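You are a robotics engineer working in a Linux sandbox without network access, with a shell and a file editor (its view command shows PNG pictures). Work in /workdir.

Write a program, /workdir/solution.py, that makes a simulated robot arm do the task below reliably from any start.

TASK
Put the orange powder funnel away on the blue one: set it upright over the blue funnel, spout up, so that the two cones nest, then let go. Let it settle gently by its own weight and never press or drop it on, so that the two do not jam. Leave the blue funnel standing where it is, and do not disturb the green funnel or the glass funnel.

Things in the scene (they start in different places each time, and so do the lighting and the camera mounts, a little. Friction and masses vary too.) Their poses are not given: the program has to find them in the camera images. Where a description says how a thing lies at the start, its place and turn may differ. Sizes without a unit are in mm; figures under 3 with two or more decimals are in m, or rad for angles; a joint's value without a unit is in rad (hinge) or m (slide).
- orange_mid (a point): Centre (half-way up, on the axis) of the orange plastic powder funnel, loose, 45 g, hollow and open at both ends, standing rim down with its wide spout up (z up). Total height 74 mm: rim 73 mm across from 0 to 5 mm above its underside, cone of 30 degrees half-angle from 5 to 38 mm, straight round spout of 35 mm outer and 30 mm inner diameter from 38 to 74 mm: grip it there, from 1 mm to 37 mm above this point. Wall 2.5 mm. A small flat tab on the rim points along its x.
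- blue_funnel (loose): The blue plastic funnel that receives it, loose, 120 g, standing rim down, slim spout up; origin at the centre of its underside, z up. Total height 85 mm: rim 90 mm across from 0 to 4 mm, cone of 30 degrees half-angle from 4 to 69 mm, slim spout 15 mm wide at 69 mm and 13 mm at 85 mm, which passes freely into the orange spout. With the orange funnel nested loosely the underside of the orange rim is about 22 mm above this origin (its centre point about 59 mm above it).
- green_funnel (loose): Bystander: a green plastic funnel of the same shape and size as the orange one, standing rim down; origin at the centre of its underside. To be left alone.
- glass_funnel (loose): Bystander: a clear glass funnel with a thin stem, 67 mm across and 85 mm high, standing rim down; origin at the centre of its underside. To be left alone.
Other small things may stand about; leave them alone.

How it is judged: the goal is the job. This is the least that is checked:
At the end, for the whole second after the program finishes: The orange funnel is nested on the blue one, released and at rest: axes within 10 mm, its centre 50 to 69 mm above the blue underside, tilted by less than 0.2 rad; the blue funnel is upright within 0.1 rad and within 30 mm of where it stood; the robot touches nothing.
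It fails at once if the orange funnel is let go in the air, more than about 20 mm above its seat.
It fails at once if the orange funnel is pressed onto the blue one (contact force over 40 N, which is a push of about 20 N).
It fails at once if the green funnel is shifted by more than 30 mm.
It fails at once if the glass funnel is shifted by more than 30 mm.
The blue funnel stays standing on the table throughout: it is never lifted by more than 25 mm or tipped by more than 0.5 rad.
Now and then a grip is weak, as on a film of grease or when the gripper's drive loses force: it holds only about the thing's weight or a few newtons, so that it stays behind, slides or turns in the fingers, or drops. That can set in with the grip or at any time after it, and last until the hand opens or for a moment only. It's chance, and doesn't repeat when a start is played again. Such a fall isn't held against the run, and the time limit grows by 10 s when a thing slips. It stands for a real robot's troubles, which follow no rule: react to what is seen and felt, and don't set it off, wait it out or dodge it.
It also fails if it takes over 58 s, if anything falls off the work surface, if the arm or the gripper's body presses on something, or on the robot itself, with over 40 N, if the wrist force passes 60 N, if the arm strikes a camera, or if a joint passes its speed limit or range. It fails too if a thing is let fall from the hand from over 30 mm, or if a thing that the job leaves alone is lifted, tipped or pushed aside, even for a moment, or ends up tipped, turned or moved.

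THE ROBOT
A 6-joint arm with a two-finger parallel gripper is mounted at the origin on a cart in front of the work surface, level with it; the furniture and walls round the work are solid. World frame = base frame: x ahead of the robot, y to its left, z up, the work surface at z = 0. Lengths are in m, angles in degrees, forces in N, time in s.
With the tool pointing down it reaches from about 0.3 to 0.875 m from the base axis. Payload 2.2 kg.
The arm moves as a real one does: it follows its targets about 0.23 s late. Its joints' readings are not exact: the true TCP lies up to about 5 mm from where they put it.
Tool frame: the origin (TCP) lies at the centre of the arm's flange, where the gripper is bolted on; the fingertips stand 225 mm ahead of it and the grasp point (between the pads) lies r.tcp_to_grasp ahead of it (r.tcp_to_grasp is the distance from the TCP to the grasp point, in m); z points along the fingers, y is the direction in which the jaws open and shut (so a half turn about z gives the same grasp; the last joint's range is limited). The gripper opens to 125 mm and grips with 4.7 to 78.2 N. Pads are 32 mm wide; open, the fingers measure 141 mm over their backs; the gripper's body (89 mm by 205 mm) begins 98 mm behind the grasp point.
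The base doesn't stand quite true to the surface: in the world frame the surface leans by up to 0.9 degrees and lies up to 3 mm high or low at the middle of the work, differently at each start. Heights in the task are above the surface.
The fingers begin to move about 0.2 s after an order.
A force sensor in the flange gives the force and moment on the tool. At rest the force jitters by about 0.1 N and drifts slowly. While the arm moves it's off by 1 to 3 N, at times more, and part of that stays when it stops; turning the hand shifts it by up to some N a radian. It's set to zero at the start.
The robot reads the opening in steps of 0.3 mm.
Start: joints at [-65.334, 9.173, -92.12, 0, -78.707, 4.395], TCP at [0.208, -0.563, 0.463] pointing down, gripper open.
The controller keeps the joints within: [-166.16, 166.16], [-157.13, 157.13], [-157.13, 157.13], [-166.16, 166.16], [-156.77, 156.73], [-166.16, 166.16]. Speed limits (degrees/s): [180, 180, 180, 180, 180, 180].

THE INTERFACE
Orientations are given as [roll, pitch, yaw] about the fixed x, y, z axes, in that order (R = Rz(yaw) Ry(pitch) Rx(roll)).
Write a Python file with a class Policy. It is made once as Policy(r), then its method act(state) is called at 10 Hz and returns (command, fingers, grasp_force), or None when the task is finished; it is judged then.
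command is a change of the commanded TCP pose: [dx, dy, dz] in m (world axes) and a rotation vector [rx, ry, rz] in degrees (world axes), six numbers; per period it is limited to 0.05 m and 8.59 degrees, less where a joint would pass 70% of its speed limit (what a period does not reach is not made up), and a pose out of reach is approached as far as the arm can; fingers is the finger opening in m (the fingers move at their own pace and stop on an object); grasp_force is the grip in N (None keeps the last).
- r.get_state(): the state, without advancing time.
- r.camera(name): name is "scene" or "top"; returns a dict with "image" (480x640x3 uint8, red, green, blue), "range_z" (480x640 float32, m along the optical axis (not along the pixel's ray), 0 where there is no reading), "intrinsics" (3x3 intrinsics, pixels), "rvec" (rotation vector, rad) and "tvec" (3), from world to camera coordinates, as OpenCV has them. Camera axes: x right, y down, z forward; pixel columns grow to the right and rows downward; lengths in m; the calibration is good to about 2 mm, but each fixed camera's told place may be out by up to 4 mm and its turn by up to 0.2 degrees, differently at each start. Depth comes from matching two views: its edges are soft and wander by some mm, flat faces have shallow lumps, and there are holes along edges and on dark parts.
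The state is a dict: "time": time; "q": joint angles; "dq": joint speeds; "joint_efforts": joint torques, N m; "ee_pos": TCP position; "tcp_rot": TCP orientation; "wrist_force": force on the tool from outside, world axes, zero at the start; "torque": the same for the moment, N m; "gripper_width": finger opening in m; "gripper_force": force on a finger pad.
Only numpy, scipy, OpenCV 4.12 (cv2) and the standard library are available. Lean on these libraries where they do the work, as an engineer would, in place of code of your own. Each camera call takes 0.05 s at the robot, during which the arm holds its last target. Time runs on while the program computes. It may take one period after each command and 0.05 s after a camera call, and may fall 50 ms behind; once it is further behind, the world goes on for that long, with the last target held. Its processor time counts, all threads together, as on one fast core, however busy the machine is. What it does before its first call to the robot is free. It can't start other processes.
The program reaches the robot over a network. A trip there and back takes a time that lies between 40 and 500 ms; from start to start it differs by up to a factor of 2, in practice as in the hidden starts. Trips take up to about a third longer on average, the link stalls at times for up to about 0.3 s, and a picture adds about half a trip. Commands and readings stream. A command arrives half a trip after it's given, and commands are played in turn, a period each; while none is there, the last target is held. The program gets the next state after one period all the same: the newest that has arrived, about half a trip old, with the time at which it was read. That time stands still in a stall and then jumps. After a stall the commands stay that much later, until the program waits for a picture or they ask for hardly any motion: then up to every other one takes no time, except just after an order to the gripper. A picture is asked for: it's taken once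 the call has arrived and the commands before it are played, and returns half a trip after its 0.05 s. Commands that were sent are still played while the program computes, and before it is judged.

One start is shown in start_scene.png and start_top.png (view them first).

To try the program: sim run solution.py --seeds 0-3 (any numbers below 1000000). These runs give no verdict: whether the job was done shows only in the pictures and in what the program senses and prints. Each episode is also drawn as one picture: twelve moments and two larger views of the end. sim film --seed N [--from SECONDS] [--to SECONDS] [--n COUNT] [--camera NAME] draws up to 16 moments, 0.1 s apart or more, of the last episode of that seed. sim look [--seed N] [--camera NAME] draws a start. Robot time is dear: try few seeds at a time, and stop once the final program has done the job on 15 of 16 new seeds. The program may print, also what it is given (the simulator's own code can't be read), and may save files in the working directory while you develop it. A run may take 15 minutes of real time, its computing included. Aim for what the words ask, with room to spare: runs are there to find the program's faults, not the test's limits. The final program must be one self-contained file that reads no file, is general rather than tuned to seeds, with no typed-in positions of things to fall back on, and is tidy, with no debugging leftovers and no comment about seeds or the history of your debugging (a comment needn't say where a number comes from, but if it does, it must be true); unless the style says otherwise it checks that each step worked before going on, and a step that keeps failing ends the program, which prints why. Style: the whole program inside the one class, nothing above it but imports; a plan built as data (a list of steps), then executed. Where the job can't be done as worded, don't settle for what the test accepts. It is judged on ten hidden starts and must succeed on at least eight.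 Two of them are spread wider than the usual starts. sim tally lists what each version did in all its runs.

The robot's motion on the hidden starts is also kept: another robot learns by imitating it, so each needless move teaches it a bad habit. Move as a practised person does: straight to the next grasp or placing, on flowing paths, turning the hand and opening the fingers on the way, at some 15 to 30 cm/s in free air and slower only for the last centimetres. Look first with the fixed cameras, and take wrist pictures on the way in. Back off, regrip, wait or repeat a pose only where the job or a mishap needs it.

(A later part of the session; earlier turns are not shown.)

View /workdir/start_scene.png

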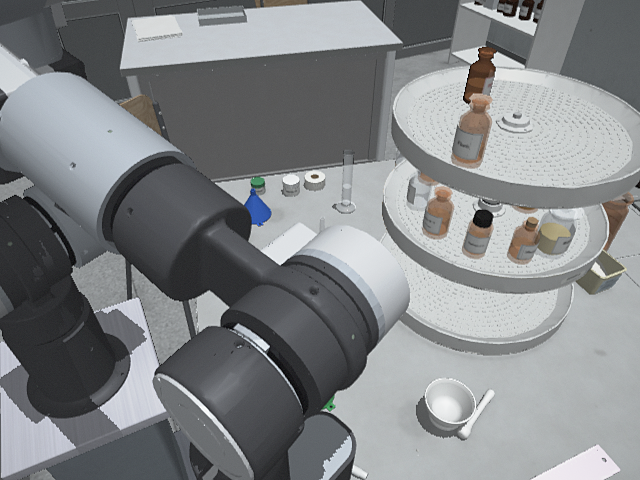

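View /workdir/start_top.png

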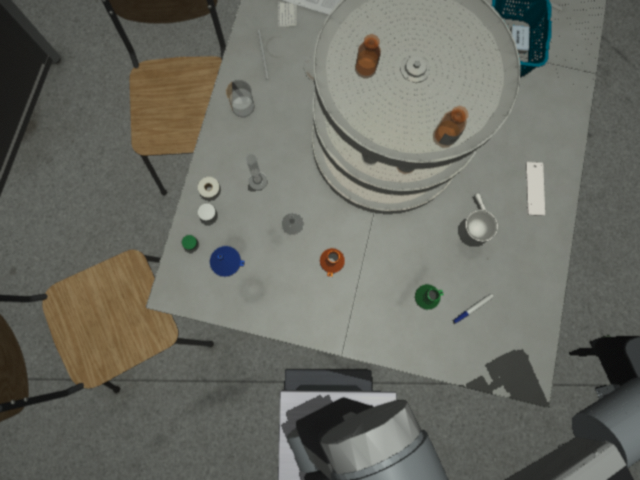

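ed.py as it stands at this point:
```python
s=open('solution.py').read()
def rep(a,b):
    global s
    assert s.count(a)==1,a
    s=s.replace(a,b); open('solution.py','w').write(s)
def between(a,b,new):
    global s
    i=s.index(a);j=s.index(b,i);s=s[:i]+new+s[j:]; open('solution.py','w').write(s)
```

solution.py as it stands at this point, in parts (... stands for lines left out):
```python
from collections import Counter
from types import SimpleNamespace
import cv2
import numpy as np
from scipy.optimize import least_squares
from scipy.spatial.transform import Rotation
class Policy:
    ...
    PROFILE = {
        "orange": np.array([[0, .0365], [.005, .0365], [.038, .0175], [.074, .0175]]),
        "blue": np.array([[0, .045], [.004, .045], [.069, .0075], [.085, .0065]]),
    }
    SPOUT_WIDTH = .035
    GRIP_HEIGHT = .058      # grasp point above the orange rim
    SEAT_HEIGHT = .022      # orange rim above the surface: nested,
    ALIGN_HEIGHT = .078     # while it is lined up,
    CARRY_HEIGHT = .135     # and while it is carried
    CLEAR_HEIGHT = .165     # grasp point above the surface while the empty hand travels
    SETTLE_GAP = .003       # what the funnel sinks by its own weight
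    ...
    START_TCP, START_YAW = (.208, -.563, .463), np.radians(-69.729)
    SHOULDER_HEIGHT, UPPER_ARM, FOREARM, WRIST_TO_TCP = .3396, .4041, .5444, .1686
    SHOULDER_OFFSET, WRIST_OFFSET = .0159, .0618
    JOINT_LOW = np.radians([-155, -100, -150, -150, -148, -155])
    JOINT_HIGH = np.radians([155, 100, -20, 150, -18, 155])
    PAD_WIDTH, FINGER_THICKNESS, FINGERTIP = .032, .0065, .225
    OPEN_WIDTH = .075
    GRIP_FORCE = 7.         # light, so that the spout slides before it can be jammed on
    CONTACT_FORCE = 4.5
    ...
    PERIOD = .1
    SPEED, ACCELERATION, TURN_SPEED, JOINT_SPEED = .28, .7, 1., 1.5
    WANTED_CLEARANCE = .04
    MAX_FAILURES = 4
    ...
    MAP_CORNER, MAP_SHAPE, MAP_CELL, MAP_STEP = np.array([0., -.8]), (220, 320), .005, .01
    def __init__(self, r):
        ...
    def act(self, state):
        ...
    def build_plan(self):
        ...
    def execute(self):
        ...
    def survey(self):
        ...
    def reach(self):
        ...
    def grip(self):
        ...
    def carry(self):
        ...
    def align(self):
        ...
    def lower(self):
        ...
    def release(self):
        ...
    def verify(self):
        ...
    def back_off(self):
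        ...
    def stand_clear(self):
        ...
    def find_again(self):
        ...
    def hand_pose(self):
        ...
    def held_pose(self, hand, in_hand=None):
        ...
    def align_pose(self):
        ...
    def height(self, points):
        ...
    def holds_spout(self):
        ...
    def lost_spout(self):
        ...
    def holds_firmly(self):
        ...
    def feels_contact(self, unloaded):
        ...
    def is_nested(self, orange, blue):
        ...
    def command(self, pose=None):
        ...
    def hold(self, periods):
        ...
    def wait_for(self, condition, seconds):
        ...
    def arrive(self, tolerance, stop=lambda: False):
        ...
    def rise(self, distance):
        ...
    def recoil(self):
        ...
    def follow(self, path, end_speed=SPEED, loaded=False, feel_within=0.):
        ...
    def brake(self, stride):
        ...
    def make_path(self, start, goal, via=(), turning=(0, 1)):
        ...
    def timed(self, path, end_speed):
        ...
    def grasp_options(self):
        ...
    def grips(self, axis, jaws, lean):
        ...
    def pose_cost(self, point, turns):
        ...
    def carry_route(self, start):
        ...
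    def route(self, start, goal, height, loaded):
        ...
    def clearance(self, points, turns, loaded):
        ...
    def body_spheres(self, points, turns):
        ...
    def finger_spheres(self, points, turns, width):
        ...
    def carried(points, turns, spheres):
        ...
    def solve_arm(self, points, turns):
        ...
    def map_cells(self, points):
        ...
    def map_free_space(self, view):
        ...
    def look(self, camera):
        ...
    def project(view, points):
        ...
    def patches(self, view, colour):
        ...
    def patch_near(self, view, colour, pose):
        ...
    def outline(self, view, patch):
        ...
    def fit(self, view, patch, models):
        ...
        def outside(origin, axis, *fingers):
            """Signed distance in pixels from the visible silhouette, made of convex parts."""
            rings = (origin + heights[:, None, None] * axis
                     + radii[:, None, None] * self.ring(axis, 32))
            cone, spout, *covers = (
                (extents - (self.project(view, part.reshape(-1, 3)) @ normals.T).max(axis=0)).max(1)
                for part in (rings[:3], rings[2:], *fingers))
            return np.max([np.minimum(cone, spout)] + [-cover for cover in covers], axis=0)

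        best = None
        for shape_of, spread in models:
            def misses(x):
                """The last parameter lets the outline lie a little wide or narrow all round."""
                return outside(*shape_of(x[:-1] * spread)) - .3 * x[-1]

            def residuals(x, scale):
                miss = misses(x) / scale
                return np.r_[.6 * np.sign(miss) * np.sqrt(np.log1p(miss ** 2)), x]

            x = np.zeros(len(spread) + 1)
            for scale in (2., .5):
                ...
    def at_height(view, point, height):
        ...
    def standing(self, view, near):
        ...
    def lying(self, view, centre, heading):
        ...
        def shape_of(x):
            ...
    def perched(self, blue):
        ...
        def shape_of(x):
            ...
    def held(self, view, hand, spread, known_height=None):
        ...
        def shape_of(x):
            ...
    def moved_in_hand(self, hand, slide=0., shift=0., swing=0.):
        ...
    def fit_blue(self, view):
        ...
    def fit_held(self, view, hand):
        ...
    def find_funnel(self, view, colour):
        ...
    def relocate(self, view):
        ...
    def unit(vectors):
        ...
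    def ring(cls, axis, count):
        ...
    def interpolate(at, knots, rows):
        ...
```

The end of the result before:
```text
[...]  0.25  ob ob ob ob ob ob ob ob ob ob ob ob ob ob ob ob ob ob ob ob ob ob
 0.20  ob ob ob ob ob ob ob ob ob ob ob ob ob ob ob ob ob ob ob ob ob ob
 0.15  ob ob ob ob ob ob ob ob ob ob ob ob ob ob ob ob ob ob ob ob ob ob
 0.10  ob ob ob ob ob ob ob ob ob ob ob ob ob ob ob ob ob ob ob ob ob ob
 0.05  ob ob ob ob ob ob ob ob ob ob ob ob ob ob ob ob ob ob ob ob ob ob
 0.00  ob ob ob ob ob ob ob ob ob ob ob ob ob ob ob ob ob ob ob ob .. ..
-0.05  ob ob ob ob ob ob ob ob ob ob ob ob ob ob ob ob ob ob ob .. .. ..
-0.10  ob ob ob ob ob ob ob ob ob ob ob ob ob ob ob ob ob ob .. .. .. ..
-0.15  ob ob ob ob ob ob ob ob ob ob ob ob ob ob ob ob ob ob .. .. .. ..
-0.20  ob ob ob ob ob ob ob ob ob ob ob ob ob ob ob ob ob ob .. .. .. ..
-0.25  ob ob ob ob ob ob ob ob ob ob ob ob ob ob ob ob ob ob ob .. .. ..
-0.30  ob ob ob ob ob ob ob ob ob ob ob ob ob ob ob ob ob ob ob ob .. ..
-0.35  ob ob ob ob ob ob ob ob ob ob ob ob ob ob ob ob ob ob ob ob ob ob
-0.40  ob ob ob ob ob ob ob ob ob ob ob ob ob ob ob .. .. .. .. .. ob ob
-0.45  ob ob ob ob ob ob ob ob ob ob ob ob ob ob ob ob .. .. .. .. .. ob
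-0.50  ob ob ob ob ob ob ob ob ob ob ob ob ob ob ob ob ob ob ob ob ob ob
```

```bash
cd /workdir; mk(){ (cat solution.py devtail.py inj.py; echo "MODE,AT,LEN=$1") > dev.py; sim run dev.py --seeds $2; }
mk "'lie',-1.15,0" 7; mk "'drop',19,3" 9
```

```text
seed 7: ran (20.94 s, 0.38 s of it while the program computed)
  peaks (forces smoothed over 0.04 s; joint_speed as a share of its limit): {'wrist_N': 4.89, 'joint_speed': 0.47}
  printed:
    0.5 fit blue [558.3  61.8   5. ] [ 7.3 -1.4] 0.35
    0.5 fit orange [ 422.2 -204.5    0. ] [ 4.  -8.2] 0.39
    4.1 fit orange [ 424.  -202.3   -3.3] [1.3 2.6 2.7 0.4 0.1] 0.31
    9.0 s: carry failed: injected
    9.5 fit None None None None
    9.5 fit orange [ 420.5 -183.3   34. ] [   2.1    5.8 -178.4] 0.26
    9.8 fit None None None None
    9.8 fit orange [ 420.5 -183.1   33.9] [  2.5   6.8 868.3] 0.25
    12.7 fit orange [ 421.  -183.4   33.8] [ 0.2  0.  -1.1 -0.2  4.4] 0.54
    16.3 fit blue [556.3  62.3   1. ] [-2.   0.5] 0.7
    16.3 fit orange [563.4  62.1  81.7] [ 2.2  9.7 -1.6  4.5  3. ] 0.55
    16.3 fit orange [564.   63.8  80.1] [4.6 7.2] 0.81
    err [ 0.2  0.  -1.5] move [ -7.8  -2.1 -52.5] [-179.1   37.9  -69.7] [-178.2  -67.2  -69.2]
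    18.0 fit blue [557.   63.4   1. ] [-1.3  1.5] 0.59
    18.0 fit orange [555.1  59.9  28. ] [ 1.7  9.  -1.4  4.4  1.1] 0.65
    18.0 fit orange [555.6  61.3  26.7] [3.9 6.1] 0.89
    PRE [-1.5 -2.1 25.6]
    19.6 fit blue [556.9  63.2   1.1] [-1.5  1.4] 0.54
    19.6 fit orange [556.6  62.8  21.4] [ -0.1  -0.2  -1.7 -18.7 -32.9] 0.65
    The orange funnel is nested on the blue one.
    log 558_61
seed 7 drawn, picture: /workdir/pics/film_22_7.png
1 run
seed 9: ran (9.28 s, 0.14 s of it while the program computed)
  peaks (forces smoothed over 0.04 s; joint_speed as a share of its limit): {'wrist_N': 2.76, 'joint_speed': 0.17}
  printed:
    0.5 fit blue [599.   84.6  -1.3] [ 9.  -0.1] 0.4
    0.5 fit orange [ 554.9 -117.6    0.3] [10.1 -8.8] 0.3
    4.8 fit orange [ 550.1 -109.    -1.3] [ 4.6  7.1  3.5 -9.5 -3. ] 0.48
    7.3 s: align failed: the funnel slipped out of the fingers
    7.9 fit blue [595.1  91.   -2.2] [-3.9  6.4] 0.61
    7.9 fit orange [595.3  90.6  18.5] [  0.1  -0.5  -1.2 -21.5 -31.2] 0.6
    The orange funnel is nested on the blue one.
    log 598_84
seed 9 drawn, picture: /workdir/pics/film_23_9.png
1 run
```

View /workdir/pics/film_22_7.png

```bash
cd /workdir; sed -n 1,330p solution.py
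```

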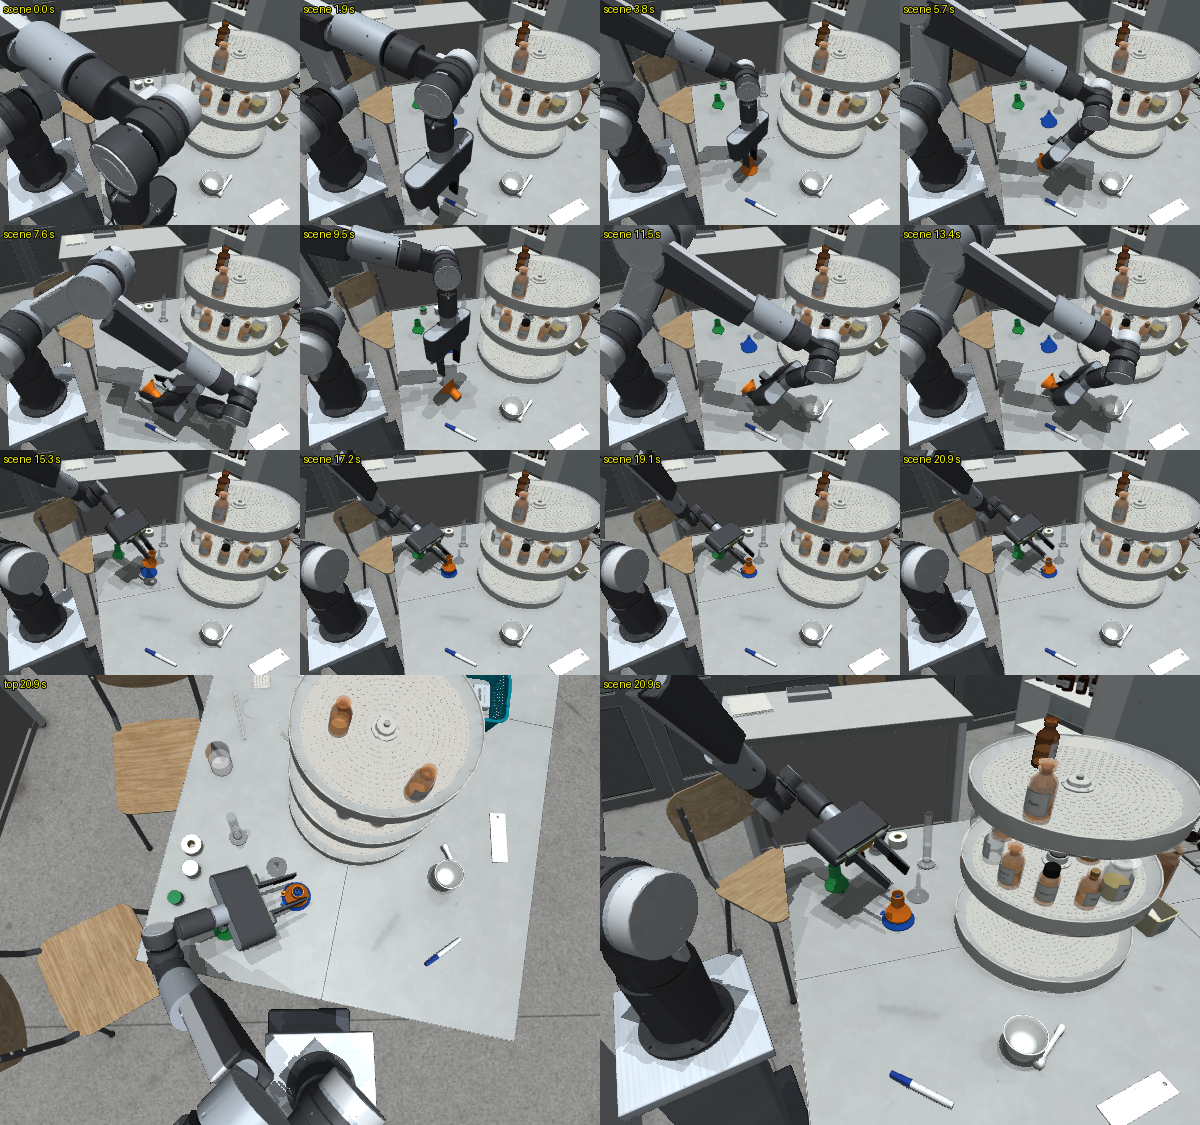

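```text
from collections import Counter
from types import SimpleNamespace

import cv2
import numpy as np
from scipy.optimize import least_squares
from scipy.spatial.transform import Rotation


class Policy:
    """Nests the orange funnel on the blue one.

    The top camera finds the funnels and maps what stands around them. The scene
    camera lines the held funnel up with the blue one and checks the result.

    A hand pose is (grasp point, Rotation); a funnel pose is (centre of its
    underside, unit axis towards the spout). Units are m, rad, N and s.
    """

    # Funnels, as (height, outer radius) rings: rim, rim, neck, end of the spout.
    PROFILE = {
        "orange": np.array([[0, .0365], [.005, .0365], [.038, .0175], [.074, .0175]]),
        "blue": np.array([[0, .045], [.004, .045], [.069, .0075], [.085, .0065]]),
    }
    SPOUT_WIDTH = .035
    GRIP_HEIGHT = .058      # grasp point above the orange rim
    SEAT_HEIGHT = .022      # orange rim above the surface: nested,
    ALIGN_HEIGHT = .078     # while it is lined up,
    CARRY_HEIGHT = .135     # and while it is carried
    CLEAR_HEIGHT = .165     # grasp point above the surface while the empty hand travels
    SETTLE_GAP = .003       # what the funnel sinks by its own weight

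    # Arm and gripper.
    START_TCP, START_YAW = (.208, -.563, .463), np.radians(-69.729)
    SHOULDER_HEIGHT, UPPER_ARM, FOREARM, WRIST_TO_TCP = .3396, .4041, .5444, .1686
    SHOULDER_OFFSET, WRIST_OFFSET = .0159, .0618
    JOINT_LOW = np.radians([-155, -100, -150, -150, -148, -155])
    JOINT_HIGH = np.radians([155, 100, -20, 150, -18, 155])
    PAD_WIDTH, FINGER_THICKNESS, FINGERTIP = .032, .0065, .225
    OPEN_WIDTH = .075
    GRIP_FORCE = 7.         # light, so that the spout slides before it can be jammed on
    CONTACT_FORCE = 4.5

    # Motion.
    PERIOD = .1
    SPEED, ACCELERATION, TURN_SPEED, JOINT_SPEED = .28, .7, 1., 1.5
    WANTED_CLEARANCE = .04
    MAX_FAILURES = 4

    # Obstacle map: corner, cells, cell size and height step.
    MAP_CORNER, MAP_SHAPE, MAP_CELL, MAP_STEP = np.array([0., -.8]), (220, 320), .005, .01

    def __init__(self, r):
        self.r = r
        self.state = None
        turn = Rotation.from_euler("xyz", [np.pi, 0, self.START_YAW])
        self.target = (self.START_TCP + turn.apply([0, 0, r.tcp_to_grasp]), turn)
        self.fingers = self.OPEN_WIDTH
        self.up = None              # normal of the work surface
        self.free_space = None      # distance to the nearest obstacle, per height step
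        self.scene_eye = None       # place of the scene camera
        self.orange = self.blue = None
        self.pick = self.place = None
        self.in_hand = None         # orange funnel's pose in the hand's frame
        self.hand_error = None      # the hand's place by the scene camera, less by the joints
        self.aim = np.zeros(3)      # how far off centre earlier grips were seen to be
        self.plan = self.build_plan()
        self.commands = self.execute()

    def act(self, state):
        self.state = state
        return next(self.commands, None)

    # ------------------------------------------------------------------ plan

    def build_plan(self):
        """The steps in order. A failed step runs its remedies, then the plan resumes."""
        refetch = dict(remedies=[self.stand_clear, self.find_again], resume=self.reach)
        return [
            dict(step=self.survey, remedies=[], resume=self.survey),
            dict(step=self.reach, **refetch),
            dict(step=self.grip, **refetch),
            dict(step=self.carry, **refetch),
            dict(step=self.align, **refetch),
            dict(step=self.lower, remedies=[self.back_off], resume=self.align),
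            dict(step=self.release, remedies=[], resume=self.release),
            dict(step=self.verify, **refetch),
        ]

    def execute(self):
        """Runs the plan. Steps yield commands and return None, or why they failed."""
        order = [entry["step"] for entry in self.plan]
        failures = Counter()
        todo = list(self.plan)
        while todo:
            entry = todo.pop(0)
            name = entry["step"].__name__
            fault = yield from entry["step"]()
            if fault:
                failures[name] += 1
                print(f"{self.state['time']:.1f} s: {name} failed: {fault}")
                if failures[name] >= self.MAX_FAILURES:
                    print(f"Giving up, {name} keeps failing: {fault}")
                    return
                todo = [dict(entry, step=remedy) for remedy in entry["remedies"]]
                todo += self.plan[order.index(entry["resume"]):]
            elif self.is_nested(self.orange, self.blue):
                print("The orange funnel is nested on the blue one.")
                return

    # ----------------------------------------------------------------- steps

    def survey(self):
        """Finds both funnels and the obstacles."""
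        self.scene_eye = self.look("scene").eye
        view = self.look("top")
        self.up = view.up
        self.blue = self.find_funnel(view, "blue")
        self.orange = self.find_funnel(view, "orange")
        if self.blue is None or self.orange is None:
            yield self.command()
            return "the top camera does not show both funnels"
        self.free_space = self.map_free_space(view)
        # At mid-reach the surface is nearer to z = 0 than this camera's depth is to the truth.
        depth_error = .75 * ((view.floor - [.55, 0, 0]) @ view.up) * view.up
        self.blue, self.orange = ((origin - depth_error, axis)
                                  for origin, axis in (self.blue, self.orange))

    def reach(self):
        """Brings the open fingers down around the orange spout."""
        self.fingers = self.OPEN_WIDTH
        for self.pick, self.place, self.in_hand in self.grasp_options():
            path = self.route(self.target, self.pick, self.CLEAR_HEIGHT, loaded=False)
            if path and self.carry_route(self.pick):
                return (yield from self.follow(path, end_speed=.05, feel_within=.06))
        return "no grasp is within reach and clear of other things"

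    def grip(self):
        """Closes on the spout and notes how the funnel sits in the hand."""
        if not (yield from self.arrive(.035)):
            return "the hand did not reach the spout"
        for self.fingers in (.058, .048, .04, .033, .02):
            yield self.command()
        yield from self.hold(2)
        view = self.look("scene")
        if not (yield from self.wait_for(self.holds_firmly, 1.)):
            return (f"no firm hold on the spout ({self.state['gripper_width'] * 1e3:.0f} mm, "
                    f"{self.state['gripper_force']:.1f} N)")
        self.up = self.unit(self.up + view.up)
        hand, height = self.hand_pose(), self.height(self.orange[0])
        self.hand_error = np.zeros(3)
        spread = [.02, .02, .004, .005, .01 if self.orange[1] @ self.up > .999 else .1]
        found = self.fit(view, self.patch_near(view, "orange", self.orange),
                         [self.held(view, hand, spread, height)])
        if found:
            self.in_hand = self.moved_in_hand(hand, *found.values[2:])
            self.aim += found.values[3] * np.cross(self.up, hand[1].apply([0, 1, 0]))
            self.hand_error[:] = *found.values[:2], height - self.height(self.held_pose(hand)[0])

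    def carry(self):
        """Lifts the funnel, takes it across and starts it down over the blue spout."""
        path = self.carry_route(self.target)
        if path is None:
            return "no clear way to the blue funnel"
        return (yield from self.follow(path, end_speed=.05, loaded=True))

    def align(self):
        """Measures both funnels in one picture, in which the calibration errors cancel."""
        yield from self.hold(3)
        view = self.look("scene")
        if not self.holds_spout():
            return "the funnel slipped out of the fingers"
        point, turn = self.hand_pose()
        blue = self.fit_blue(view)
        orange = self.fit_held(view, (point, turn))
        if blue is None or orange is None:
            print("The scene camera's view is blocked: placing by the top camera and by feel.")
            return None
        seat = blue[0] + (self.SEAT_HEIGHT + self.SETTLE_GAP) * view.up
        righting = Rotation.align_vectors(self.up, orange[1])[0]
        rim = self.held_pose((point, turn))[0] - point
        self.place = (point + seat - orange[0] + rim - righting.apply(rim), righting * turn)

    def lower(self):
        """Centres the funnel and lowers it to just above its seat."""
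        start, end = self.target[0], self.place[0]
        centred = end + .7 * ((start - end) @ self.up) * self.up
        path = self.make_path(self.target, self.place, via=[centred], turning=(0, .6))
        unloaded = self.state["wrist_force"]
        fault = yield from self.follow(path, end_speed=.015, loaded=True, feel_within=np.inf)
        if not fault:
            arrived = yield from self.arrive(.006, lambda: self.feels_contact(unloaded))
            if self.feels_contact(unloaded):
                yield from self.recoil()
            return None if arrived else "the hand did not reach the seat"
        seated = self.holds_spout() and (self.target[0] - end) @ self.up < .01
        return None if seated else fault

    def release(self):
        """Eases the grip so that the funnel settles between the pads, opens and withdraws."""
        for self.fingers in (self.SPOUT_WIDTH + .004, self.SPOUT_WIDTH + .012, .065):
            yield self.command()
        if not (yield from self.wait_for(lambda: not self.holds_spout(), 2.)):
            return "the fingers did not open"
        yield from self.rise(.07)

    def verify(self):
        """Checks in a picture that the orange funnel sits on the blue one."""
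        yield self.command()
        if not self.relocate(self.look("scene")):
            return "the orange funnel is not to be seen"
        if not self.is_nested(self.orange, self.blue):
            return "the orange funnel is not seated"

    def back_off(self):
        """Remedy: returns to the height at which the funnels are lined up."""
        yield from self.follow(self.make_path(self.target, self.align_pose()))

    def stand_clear(self):
        """Remedy: opens the hand and raises it above the funnels."""
        self.fingers = self.OPEN_WIDTH
        short = self.CARRY_HEIGHT - self.height(self.target[0])
        if short > .005:
            if not (yield from self.wait_for(lambda: not self.holds_spout(), 2.)):
                return "the fingers did not open"
            yield from self.rise(short)

    def find_again(self):
        """Remedy: finds where the orange funnel has come to rest, moving aside if need be."""
        yield from self.hold(2)
        for camera in ("scene", "top"):
            for _ in range(8):
                before = self.orange
                if not self.relocate(self.look(camera)):
                    break
                upright = self.orange[1] @ self.up > .99
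                if upright or np.linalg.norm(self.orange[0] - before[0]) < .002:
                    return None
        point, turn = self.target
        swing = Rotation.from_euler("z", -.5 if point[1] > .15 else .5)
        aside = swing.apply(np.r_[.42 * self.unit(point[:2]), .25])
        path = self.route(self.target, (aside, swing * turn), .25, loaded=False)
        if path is not None:
            yield from self.follow(path)
        return "the orange funnel is not to be seen at rest"

    # ---------------------------------------------------------------- sensing

    def hand_pose(self):
        turn = Rotation.from_euler("xyz", self.state["tcp_rot"], degrees=True)
        return self.state["ee_pos"] + turn.apply([0, 0, self.r.tcp_to_grasp]), turn

    def held_pose(self, hand, in_hand=None):
        origin, axis = in_hand or self.in_hand
        return hand[0] + hand[1].apply(origin), hand[1].apply(axis)

    def align_pose(self):
        rise = self.ALIGN_HEIGHT - self.SEAT_HEIGHT - self.SETTLE_GAP
        return self.place[0] + rise * self.up, self.place[1]

    def height(self, points):
        return (points - self.blue[0]) @ self.up

    def holds_spout(self):
        return abs(self.state["gripper_width"] - self.SPOUT_WIDTH) < .003

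    def lost_spout(self):
        return self.state["gripper_width"] < self.SPOUT_WIDTH - .003

    def holds_firmly(self):
        return self.holds_spout() and self.state["gripper_force"] > .4 * self.GRIP_FORCE

    def feels_contact(self, unloaded):
        return (self.state["wrist_force"] - unloaded) @ self.up > self.CONTACT_FORCE

    def is_nested(self, orange, blue):
        off = orange[0] - blue[0] - self.SEAT_HEIGHT * blue[1]
        return np.linalg.norm(off) < .006 and orange[1] @ blue[1] > np.cos(.16)

    # ----------------------------------------------------------------- motion

    def command(self, pose=None):
        """The command that takes the hand's target to a pose, or keeps it."""
        (old, old_turn), (new, new_turn) = self.target, pose or self.target
        self.target = (new, new_turn)
        ahead = [0, 0, self.r.tcp_to_grasp]
        move = new - new_turn.apply(ahead) - old + old_turn.apply(ahead)
        spin = (new_turn * old_turn.inv()).as_rotvec(degrees=True)
        return np.r_[move, spin], self.fingers, self.GRIP_FORCE

    def hold(self, periods):
        for _ in range(periods):
            yield self.command()

    def wait_for(self, condition, seconds):
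        deadline = self.state["time"] + seconds
        while not condition() and self.state["time"] < deadline:
            yield self.command()
        return condition()

    def arrive(self, tolerance, stop=lambda: False):
        """Waits until the hand has caught up with its target."""
        return self.wait_for(
            lambda: stop() or np.linalg.norm(self.hand_pose()[0] - self.target[0]) < tolerance, 2.)

    def rise(self, distance):
        point, turn = self.target
        return self.follow(self.make_path(self.target, (point + distance * self.up, turn)))

    def recoil(self):
        """Takes back the part of a descent that the arm has not yet made."""
        point, turn = self.target
        back = (self.hand_pose()[0] - point) @ self.up + .001
        periods = int(abs(back) / .025) + 1
        for share in np.arange(1, periods + 1) / periods:
            yield self.command((point + share * back * self.up, turn))
        yield from self.hold(3)

    def follow(self, path, end_speed=SPEED, loaded=False, feel_within=0.):
        """Plays a path; stops if the load is lost or contact is felt near the path's end."""
        unloaded = self.state["wrist_force"]
        for pose in self.timed(path, end_speed):
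            stride = pose[0] - self.target[0]
            yield self.command(pose)
            if loaded and self.lost_spout():
                self.fingers = self.OPEN_WIDTH
                yield from self.recoil() if stride @ self.up < -1e-3 else self.brake(stride)
                return "the funnel slipped out of the fingers"
            if np.linalg.norm(self.hand_pose()[0] - path.points[-1]) > feel_within:
                unloaded = .6 * unloaded + .4 * self.state["wrist_force"]
```

```bash
cd /workdir; python3 - <<'E'
from ed import *
between('    def holds_spout','    def feels_contact','''    def lost_spout(self):
        return self.state["gripper_width"] < self.SPOUT_WIDTH - .008

    def holds_spout(self):
        return not self.lost_spout() and self.state["gripper_width"] < self.SPOUT_WIDTH + .003

    def holds_firmly(self):
        return (abs(self.state["gripper_width"] - self.SPOUT_WIDTH) < .003
                and self.state["gripper_force"] > .4 * self.GRIP_FORCE)

''')
rep('''        if not self.holds_spout():
            return "the funnel slipped out of the fingers"
        point''','''        yield from self.arrive(.005)
        if not self.holds_spout():
            return "the funnel slipped out of the fingers"
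        point''')
rep('for scale in (2., .5):','for scale in (5., 1.5, .5):')
E
cat > rp2.py <<'E'
exec(open('rp.py').read().split('for th in')[0])
import io,contextlib
for f in ['log/r_412_-204.pkl','log/r_550_134.pkl','log/r_479_-10.pkl','log/r_567_129.pkl']:
    log,pics=pickle.load(open(f,'rb'));r=R();r.pics=pics[:2]+pics[-4:];p=P(r);p.state=log[0][0];p.v=0
    list(p.survey());next(p.reach());p.state=pics[-4][2];h=p.hand_pose();p.in_hand=(np.array([0,0,.058]),np.array([0,0,-1.]));o=p.held_pose(h)[0];p.orange=(o-p.height(o)*p.up,p.up)
    list(p.grip());v=p.look('scene');h=p.hand_pose();ref=p.fit_held(v,h);ih=p.in_hand;print(f)
    for d in [(.005,0,0),(.012,0,0),(.022,0,0),(0,0,.3),(0,0,-.3),(.015,.006,.3),(.015,-.006,-.45)]:
        p.in_hand=ih;p.in_hand=p.moved_in_hand(h,*(-np.array(d)))
        with contextlib.redirect_stdout(io.StringIO()): o=p.fit_held(v,h)
        print('  ',d,o and (o[0]-ref[0])*1e3,o and (o[1]-ref[1])*1e3)
E
OMP_NUM_THREADS=1 timeout 200 python3 rp2.py; awk 'length>100' solution.py
```

```text
log/r_412_-204.pkl
   (0.005, 0, 0) [ 0.5  0.5 -1. ] [-7.3 -2.  -0. ]
   (0.012, 0, 0) [ 0.4  0.5 -0.8] [-7.3 -2.  -0. ]
   (0.022, 0, 0) [ 0.4  0.3 -0.6] [-7.3 -2.  -0. ]
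   (0, 0, 0.3) [ 0.5  0.6 -1.1] [-6.4 -1.7 -0. ]
   (0, 0, -0.3) [ 0.5  0.6 -1.1] [-8.7 -2.3 -0. ]
   (0.015, 0.006, 0.3) [ 0.4  0.4 -0.8] [-9.8 -2.6 -0. ]
   (0.015, -0.006, -0.45) [ 0.5  0.5 -0.9] [-5.2 -1.4  0. ]
The funnel has moved in the fingers: 10 mm down, -12 degrees round.
log/r_550_134.pkl
   (0.005, 0, 0) [ 0.   0.1 -0.1] [ 0.3 -0.3 -0.1]
   (0.012, 0, 0) [-0. -0.  0.] [-0.   0.1  0. ]
   (0.022, 0, 0) [-0.1 -0.2  0.2] [-0.9  1.1  0.3]
   (0, 0, 0.3) [ 0.   0.3 -0.2] [ 2.6 -3.4 -1. ]
   (0, 0, -0.3) [ 0.1  0.2 -0.2] [-1.2  1.5  0.4]
   (0.015, 0.006, 0.3) [-0.1 -0.  -0. ] [-5.9  7.6  2.1]
   (0.015, -0.006, -0.45) [0.  0.  0.1] [ 5.2 -6.8 -2. ]
log/r_479_-10.pkl
   (0.005, 0, 0) [0.1 0.  0.2] [-10.5  -6.1   0.1]
   (0.012, 0, 0) [-0.  -0.1  0.4] [-10.5  -6.1   0.1]
   (0.022, 0, 0) [-0.2 -0.5  0.9] [-11.1  -6.4   0.1]
   (0, 0, 0.3) [0.1 0.1 0. ] [-8.  -4.6  0.1]
   (0, 0, -0.3) [0.1 0.1 0.1] [-11.9  -6.9   0. ]
   (0.015, 0.006, 0.3) [-0.2 -0.3  0.8] [-15.   -8.7   0. ]
   (0.015, -0.006, -0.45) [0.2 0.1 0. ] [-5.1 -2.9  0. ]
log/r_567_129.pkl
   (0.005, 0, 0) [ 0.2  0.1 -0.3] [-16.9   7.   -0.1]
   (0.012, 0, 0) [ 0.2 -0.  -0.2] [-20.7   8.6  -0.1]
   (0.022, 0, 0) [ 0.2 -0.2  0.3] [-36.3  15.   -0.5]
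   (0, 0, 0.3) [ 0.3  0.2 -0.4] [-7.1  2.9  0. ]
   (0, 0, -0.3) [ 0.3  0.  -0.2] [-40.3  16.7  -0.7]
   (0.015, 0.006, 0.3) [ 0.2 -0.1  0. ] [-50.7  21.   -1.2]
   (0.015, -0.006, -0.45) [ 0.2  0.  -0.1] [ 1.5 -0.6 -0. ]
```

```bash
cd /workdir; sim run solution.py --seeds 100-107
```

```text
seed 100: ran (12.37 s, 0.23 s of it while the program computed)
  peaks (forces smoothed over 0.04 s; joint_speed as a share of its limit): {'wrist_N': 3.11, 'joint_speed': 0.23}
  printed:
    The orange funnel is nested on the blue one.
seed 101: ran (11.76 s, 0.23 s of it while the program computed)
  peaks (forces smoothed over 0.04 s; joint_speed as a share of its limit): {'wrist_N': 4.47, 'joint_speed': 0.22}
  printed:
    The orange funnel is nested on the blue one.
seed 102: ran (12.73 s, 0.23 s of it while the program computed)
  peaks (forces smoothed over 0.04 s; joint_speed as a share of its limit): {'wrist_N': 2.65, 'joint_speed': 0.18}
  printed:
    The orange funnel is nested on the blue one.
seed 103: ran (12.42 s, 0.21 s of it while the program computed)
  peaks (forces smoothed over 0.04 s; joint_speed as a share of its limit): {'wrist_N': 3.59, 'joint_speed': 0.2}
  printed:
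    The orange funnel is nested on the blue one.
seed 104: ran (14.11 s, 0.17 s of it while the program computed)
  peaks (forces smoothed over 0.04 s; joint_speed as a share of its limit): {'wrist_N': 2.65, 'joint_speed': 0.25}
  printed:
    The orange funnel is nested on the blue one.
seed 105: ran (11.6 s, 0.2 s of it while the program computed)
  peaks (forces smoothed over 0.04 s; joint_speed as a share of its limit): {'wrist_N': 4.06, 'joint_speed': 0.2}
  printed:
    The orange funnel is nested on the blue one.
seed 106: ran (11.27 s, 0.17 s of it while the program computed)
  peaks (forces smoothed over 0.04 s; joint_speed as a share of its limit): {'wrist_N': 2.24, 'joint_speed': 0.25}
  printed:
    The orange funnel is nested on the blue one.
seed 107: ran (11.28 s, 0.22 s of it while the program computed)
  peaks (forces smoothed over 0.04 s; joint_speed as a share of its limit): {'wrist_N': 2.42, 'joint_speed': 0.16}
  printed:
    The orange funnel is nested on the blue one.
seed 100 drawn, picture: /workdir/pics/film_31_100.png
seed 101 drawn, picture: /workdir/pics/film_31_101.png
seed 102 drawn, picture: /workdir/pics/film_31_102.png
seed 103 drawn, picture: /workdir/pics/film_31_103.png
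seed 104 drawn, picture: /workdir/pics/film_31_104.png
seed 105 drawn, picture: /workdir/pics/film_31_105.png
seed 106 drawn, picture: /workdir/pics/film_31_106.png
seed 107 drawn, picture: /workdir/pics/film_31_107.png
8 run
```

```bash
cd /workdir; sim run solution.py --seeds 108-115; cat > mo.py <<'E'
import cv2,glob,numpy as np
for n,rg in (('m1',range(100,108)),('m2',range(108,116))):
    t=[]
    for s in rg:
        im=cv2.imread(sorted(glob.glob('pics/film_*_%d.png'%s))[-1])
        c=np.hstack([im[790:1030,130:500],im[790:1125,780:1100][:, :][np.linspace(0,334,240).astype(int)][:,np.linspace(0,319,230).astype(int)]])
        c=cv2.resize(c,None,fx=1.65,fy=1.65,interpolation=cv2.INTER_CUBIC);cv2.putText(c,str(s),(5,25),0,.9,(0,255,255),2);t.append(c)
    cv2.imwrite(n+'.png',np.vstack([np.hstack(t[i:i+2]) for i in range(0,8,2)]))
E
python3 mo.py
```

View /workdir/m1.png

View /workdir/m2.png

```text
seed 108: ran (11.44 s, 0.17 s of it while the program computed)
  peaks (forces smoothed over 0.04 s; joint_speed as a share of its limit): {'wrist_N': 3.88, 'joint_speed': 0.2}
  printed:
    The orange funnel is nested on the blue one.
seed 109: ran (12.57 s, 0.17 s of it while the program computed)
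  peaks (forces smoothed over 0.04 s; joint_speed as a share of its limit): {'wrist_N': 4.22, 'joint_speed': 0.27}
  printed:
    The orange funnel is nested on the blue one.
seed 110: ran (12.76 s, 0.22 s of it while the program computed)
  peaks (forces smoothed over 0.04 s; joint_speed as a share of its limit): {'wrist_N': 2.09, 'joint_speed': 0.18}
  printed:
    The orange funnel is nested on the blue one.
seed 111: ran (11.68 s, 0.17 s of it while the program computed)
  peaks (forces smoothed over 0.04 s; joint_speed as a share of its limit): {'wrist_N': 1.83, 'joint_speed': 0.18}
  printed:
    The orange funnel is nested on the blue one.
seed 112: ran (13.03 s, 0.16 s of it while the program computed)
  peaks (forces smoothed over 0.04 s; joint_speed as a share of its limit): {'wrist_N': 4.25, 'joint_speed': 0.25}
  printed:
    The orange funnel is nested on the blue one.
seed 113: ran (12.8 s, 0.21 s of it while the program computed)
  peaks (forces smoothed over 0.04 s; joint_speed as a share of its limit): {'wrist_N': 2.24, 'joint_speed': 0.25}
  printed:
    The orange funnel is nested on the blue one.
seed 114: ran (11.57 s, 0.22 s of it while the program computed)
  peaks (forces smoothed over 0.04 s; joint_speed as a share of its limit): {'wrist_N': 4.63, 'joint_speed': 0.2}
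  printed:
    The orange funnel is nested on the blue one.
seed 115: ran (10.75 s, 0.17 s of it while the program computed)
  peaks (forces smoothed over 0.04 s; joint_speed as a share of its limit): {'wrist_N': 4.2, 'joint_speed': 0.17}
  printed:
    The orange funnel is nested on the blue one.
seed 108 drawn, picture: /workdir/pics/film_39_108.png
seed 109 drawn, picture: /workdir/pics/film_39_109.png
seed 110 drawn, picture: /workdir/pics/film_39_110.png
seed 111 drawn, picture: /workdir/pics/film_39_111.png
seed 112 drawn, picture: /workdir/pics/film_39_112.png
seed 113 drawn, picture: /workdir/pics/film_39_113.png
seed 114 drawn, picture: /workdir/pics/film_39_114.png
seed 115 drawn, picture: /workdir/pics/film_39_115.png
8 run
```

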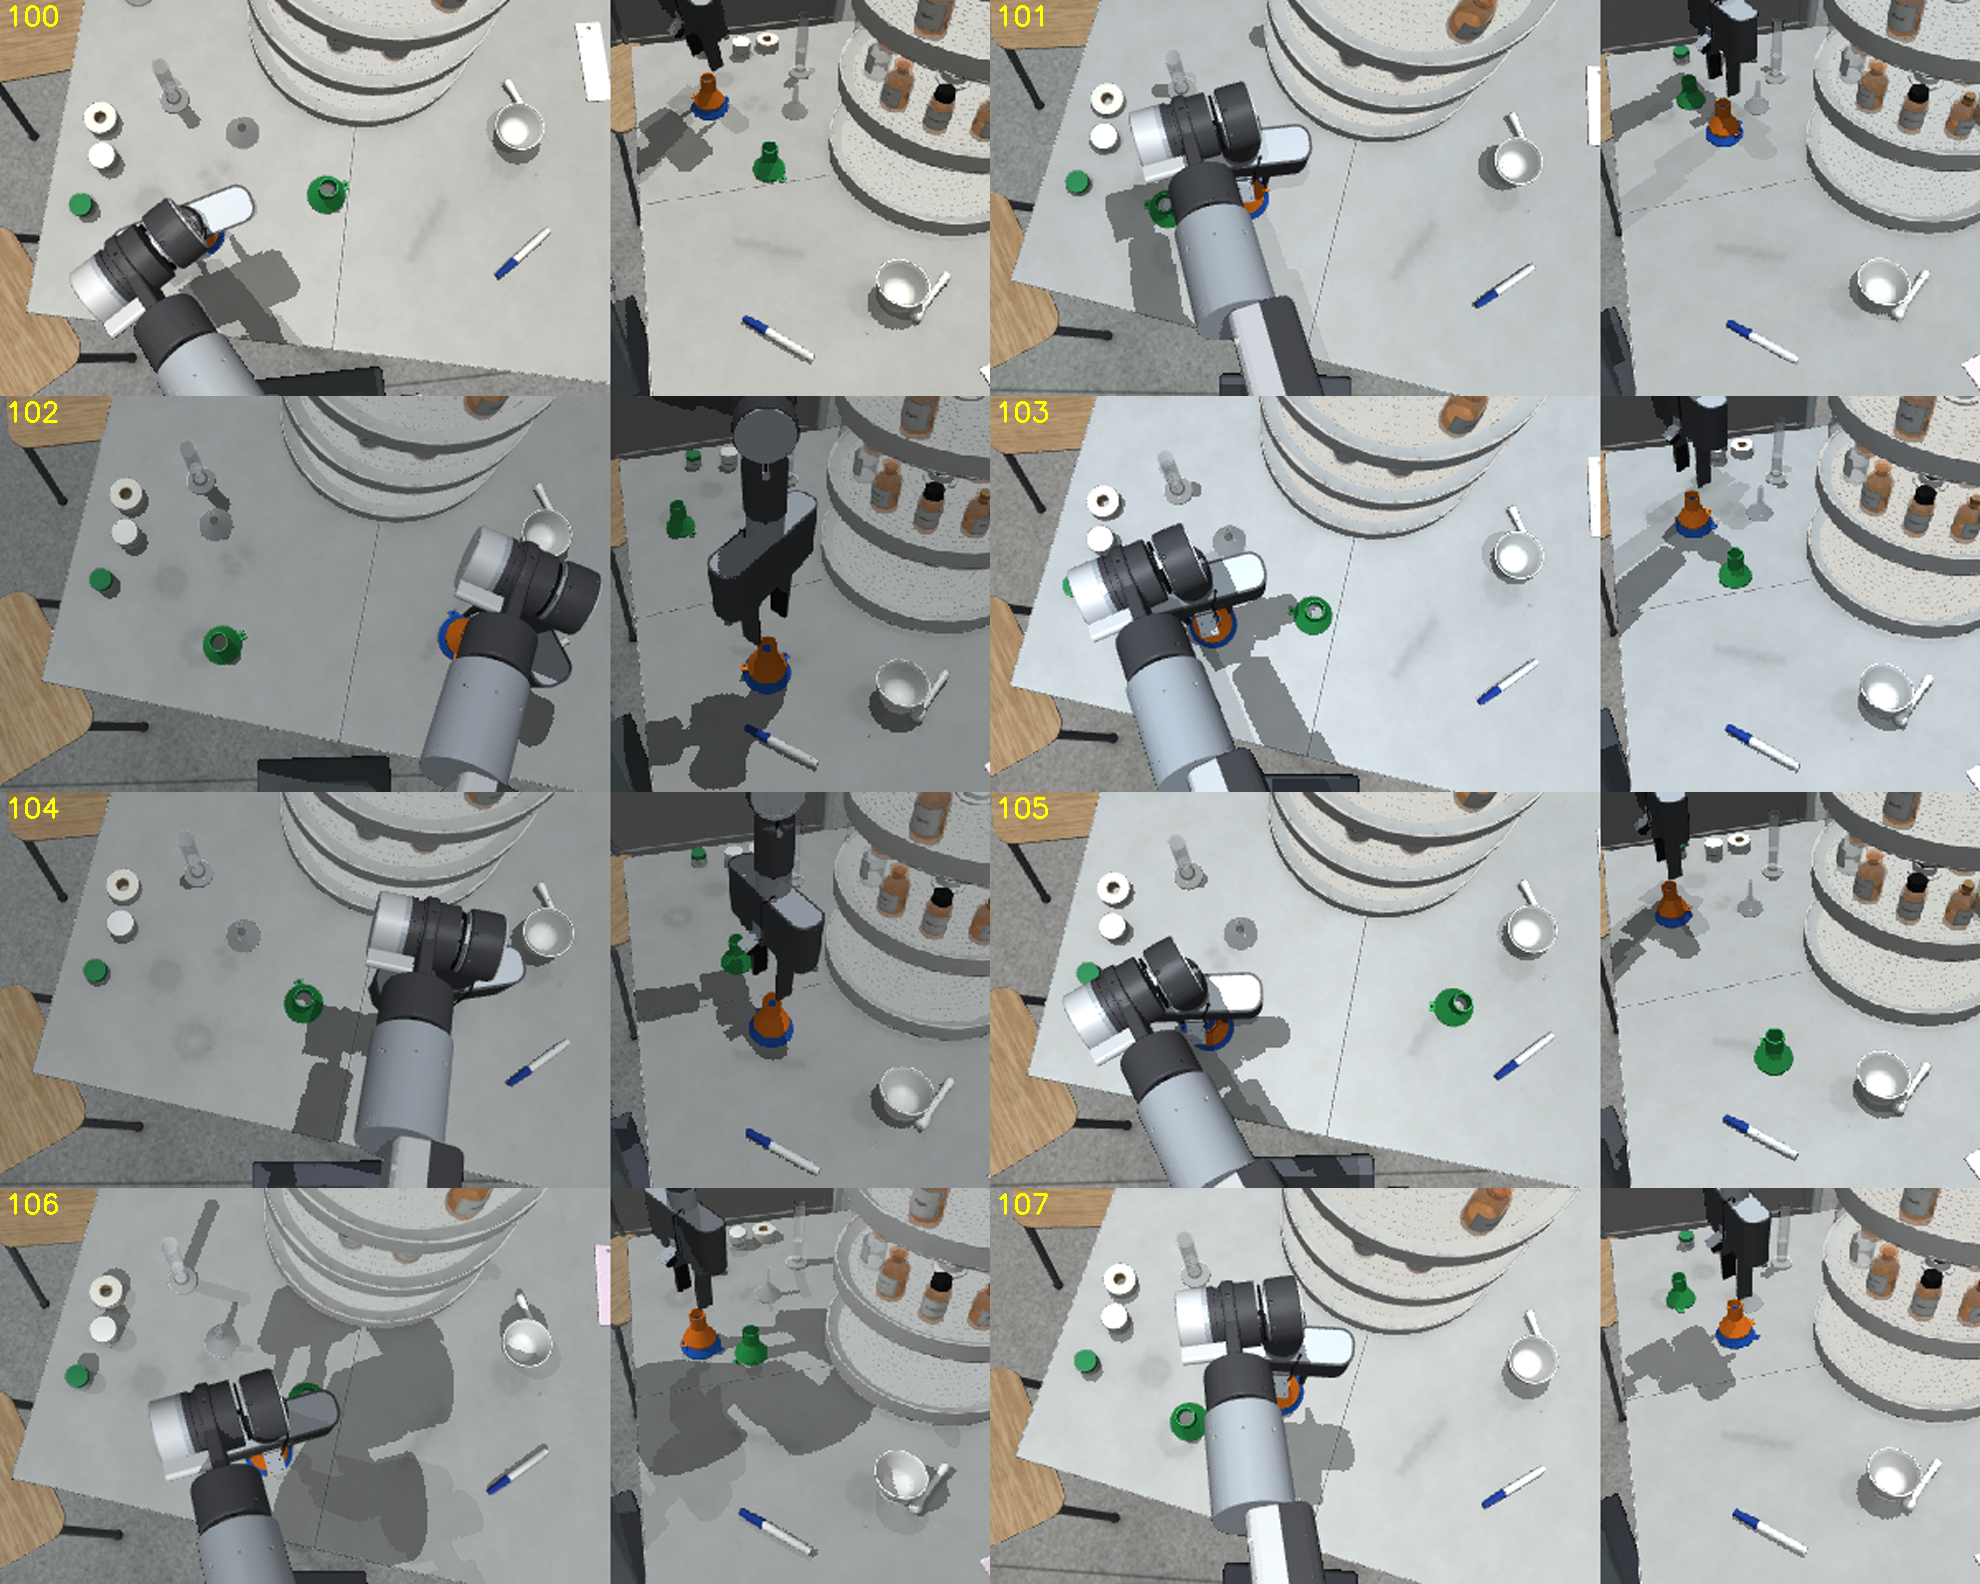

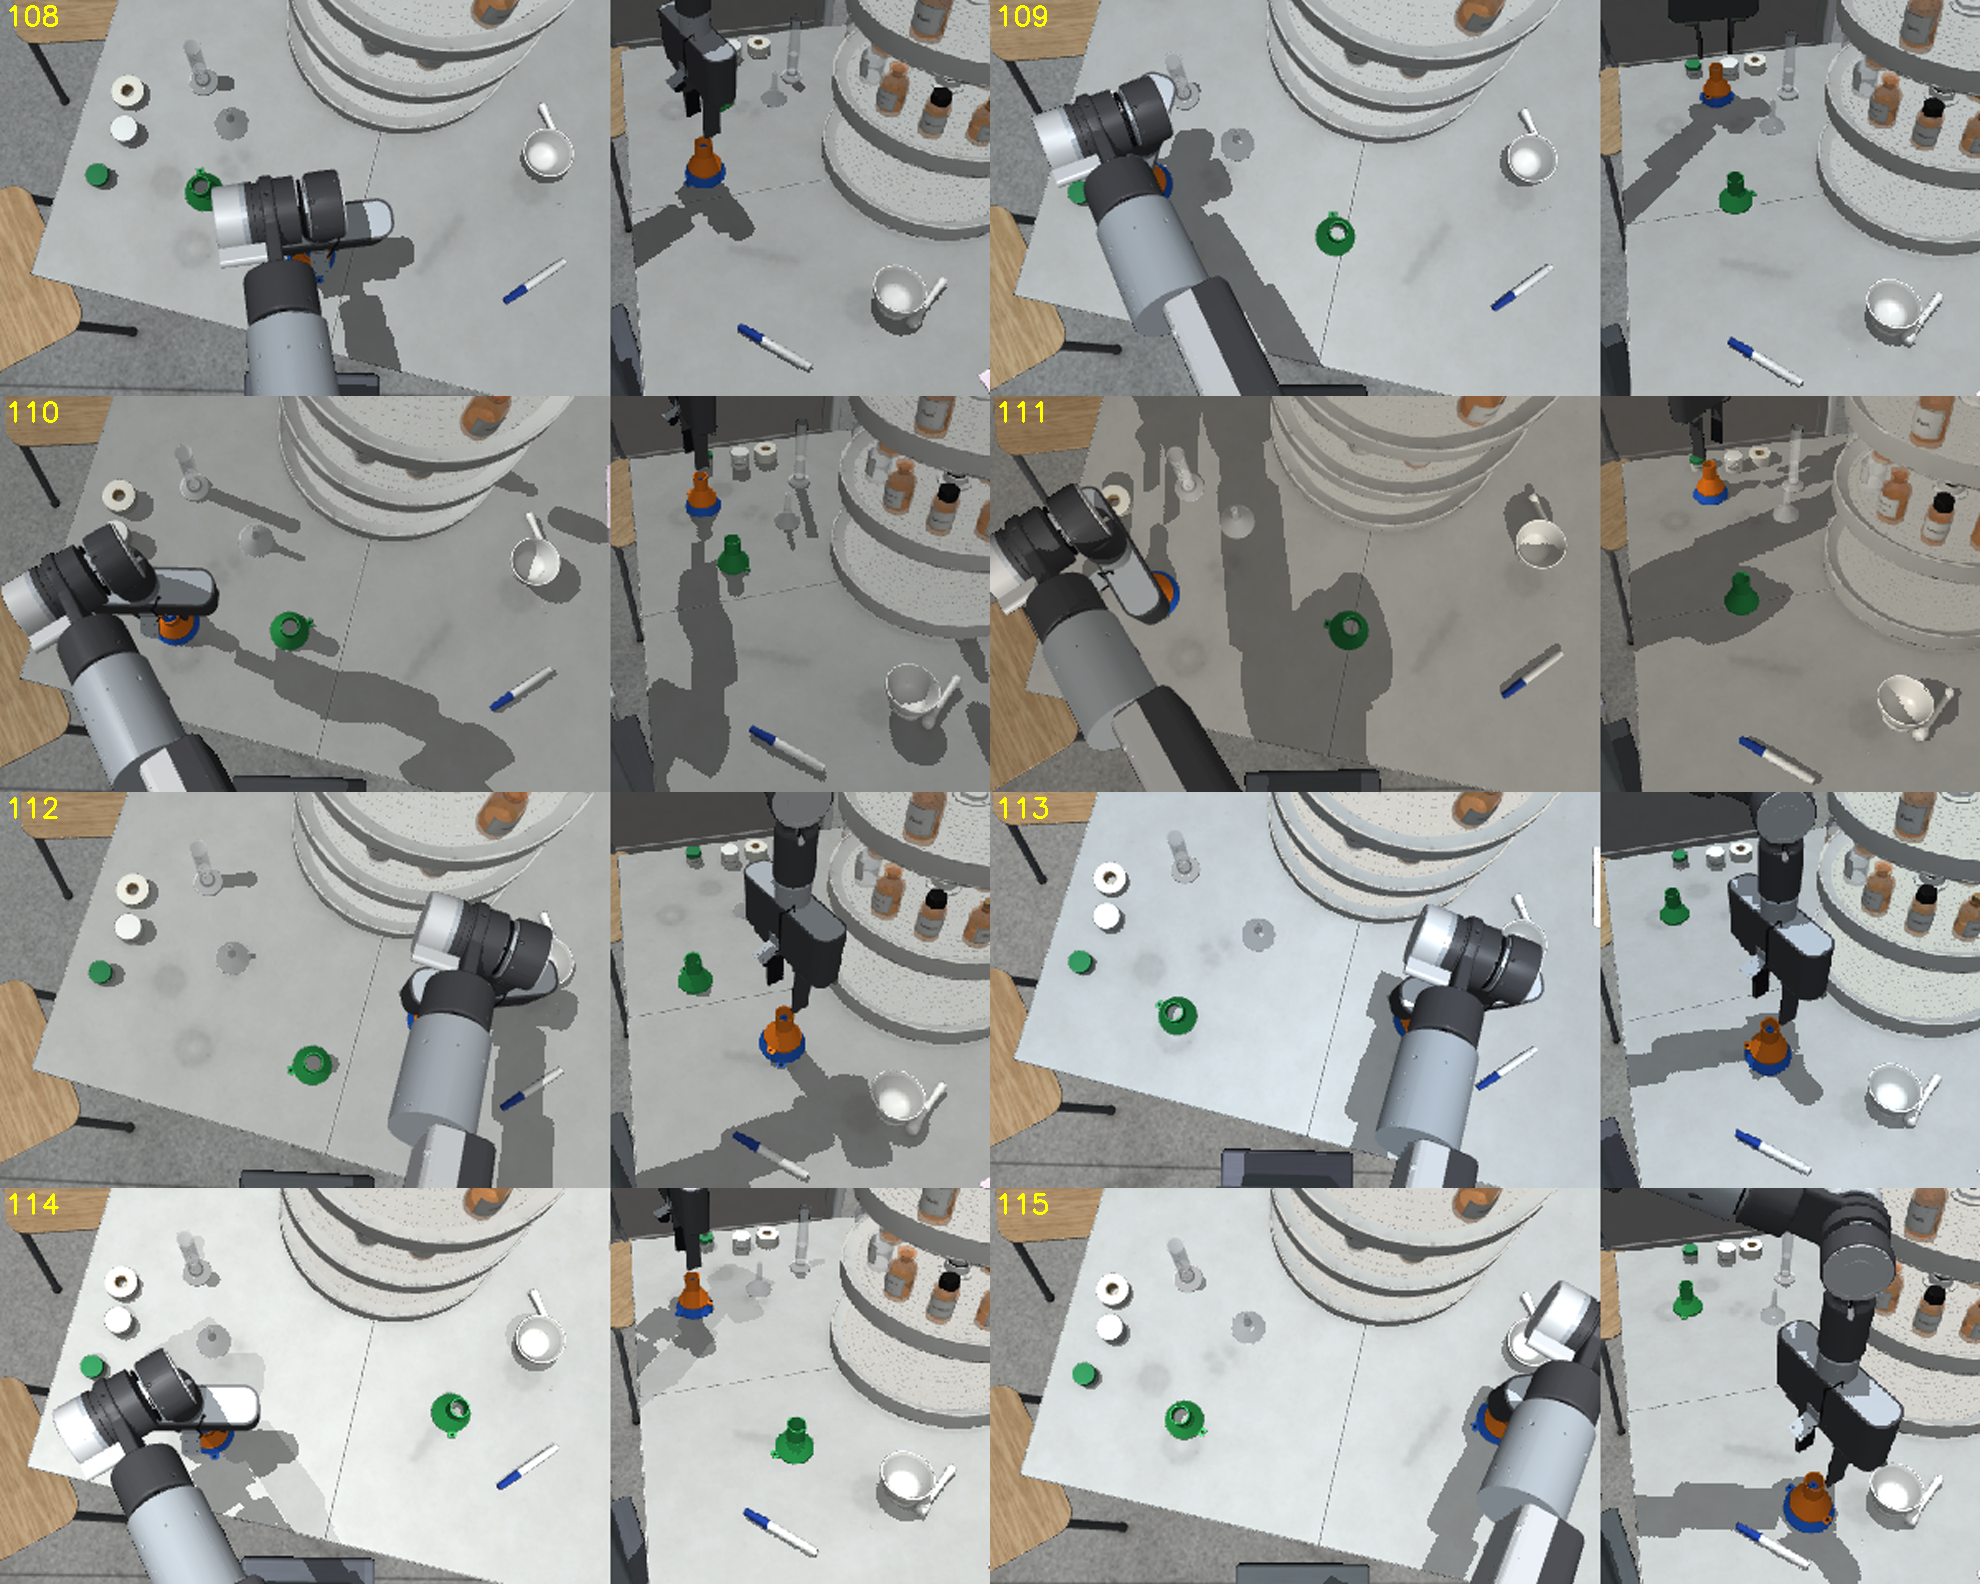

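```bash
cd /workdir; sim tally; grep -nE "seed|pickle|open\(|debug|^[a-zA-Z]" solution.py; wc -l solution.py
```

```text
version 1, cap.py: 4 runs, on seeds 0-3; peak wrist force 0 N, highest fall 0 mm, largest shift of a thing to be left alone 0 mm
version 2, kin.py: 1 runs, on seeds 0; peak wrist force 1 N, highest fall 0 mm, largest shift of a thing to be left alone 0 mm
version 3, dev.py: 4 runs, on seeds 0-3; peak wrist force 5 N, highest fall 1 mm, largest shift of a thing to be left alone 4 mm
version 4, dev.py: 6 runs, on seeds 4-9; peak wrist force 5 N, highest fall 0 mm, largest shift of a thing to be left alone 0 mm
version 5, dev.py: 2 runs, on seeds 7-8; peak wrist force 3 N, highest fall 0 mm, largest shift of a thing to be left alone 0 mm
version 6, dev.py: 1 runs, on seeds 4; peak wrist force 4 N, highest fall 0 mm, largest shift of a thing to be left alone 0 mm
version 7, dev.py: 1 runs, on seeds 6; peak wrist force 3 N, highest fall 105 mm, largest shift of a thing to be left alone 0 mm
version 8, dev.py: 1 runs, on seeds 5; peak wrist force 3 N, highest fall 1 mm, largest shift of a thing to be left alone 0 mm
version 9, dev.py: 1 runs, on seeds 9; peak wrist force 4 N, highest fall 0 mm, largest shift of a thing to be left alone 0 mm
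version 10, dev.py: 1 runs, on seeds 7; peak wrist force 5 N, highest fall 2 mm, largest shift of a thing to be left alone 0 mm
version 11, dev.py: 1 runs, on seeds 9; peak wrist force 3 N, highest fall 44 mm, largest shift of a thing to be left alone 1 mm
version 12, solution.py as it stands: 16 runs, on seeds 100-115; peak wrist force 5 N, highest fall 1 mm, largest shift of a thing to be left alone 1 mm
1:from collections import Counter
2:from types import SimpleNamespace
4:import cv2
5:import numpy as np
6:from scipy.optimize import least_squares
7:from scipy.spatial.transform import Rotation
10:class Policy:
777 solution.py
```

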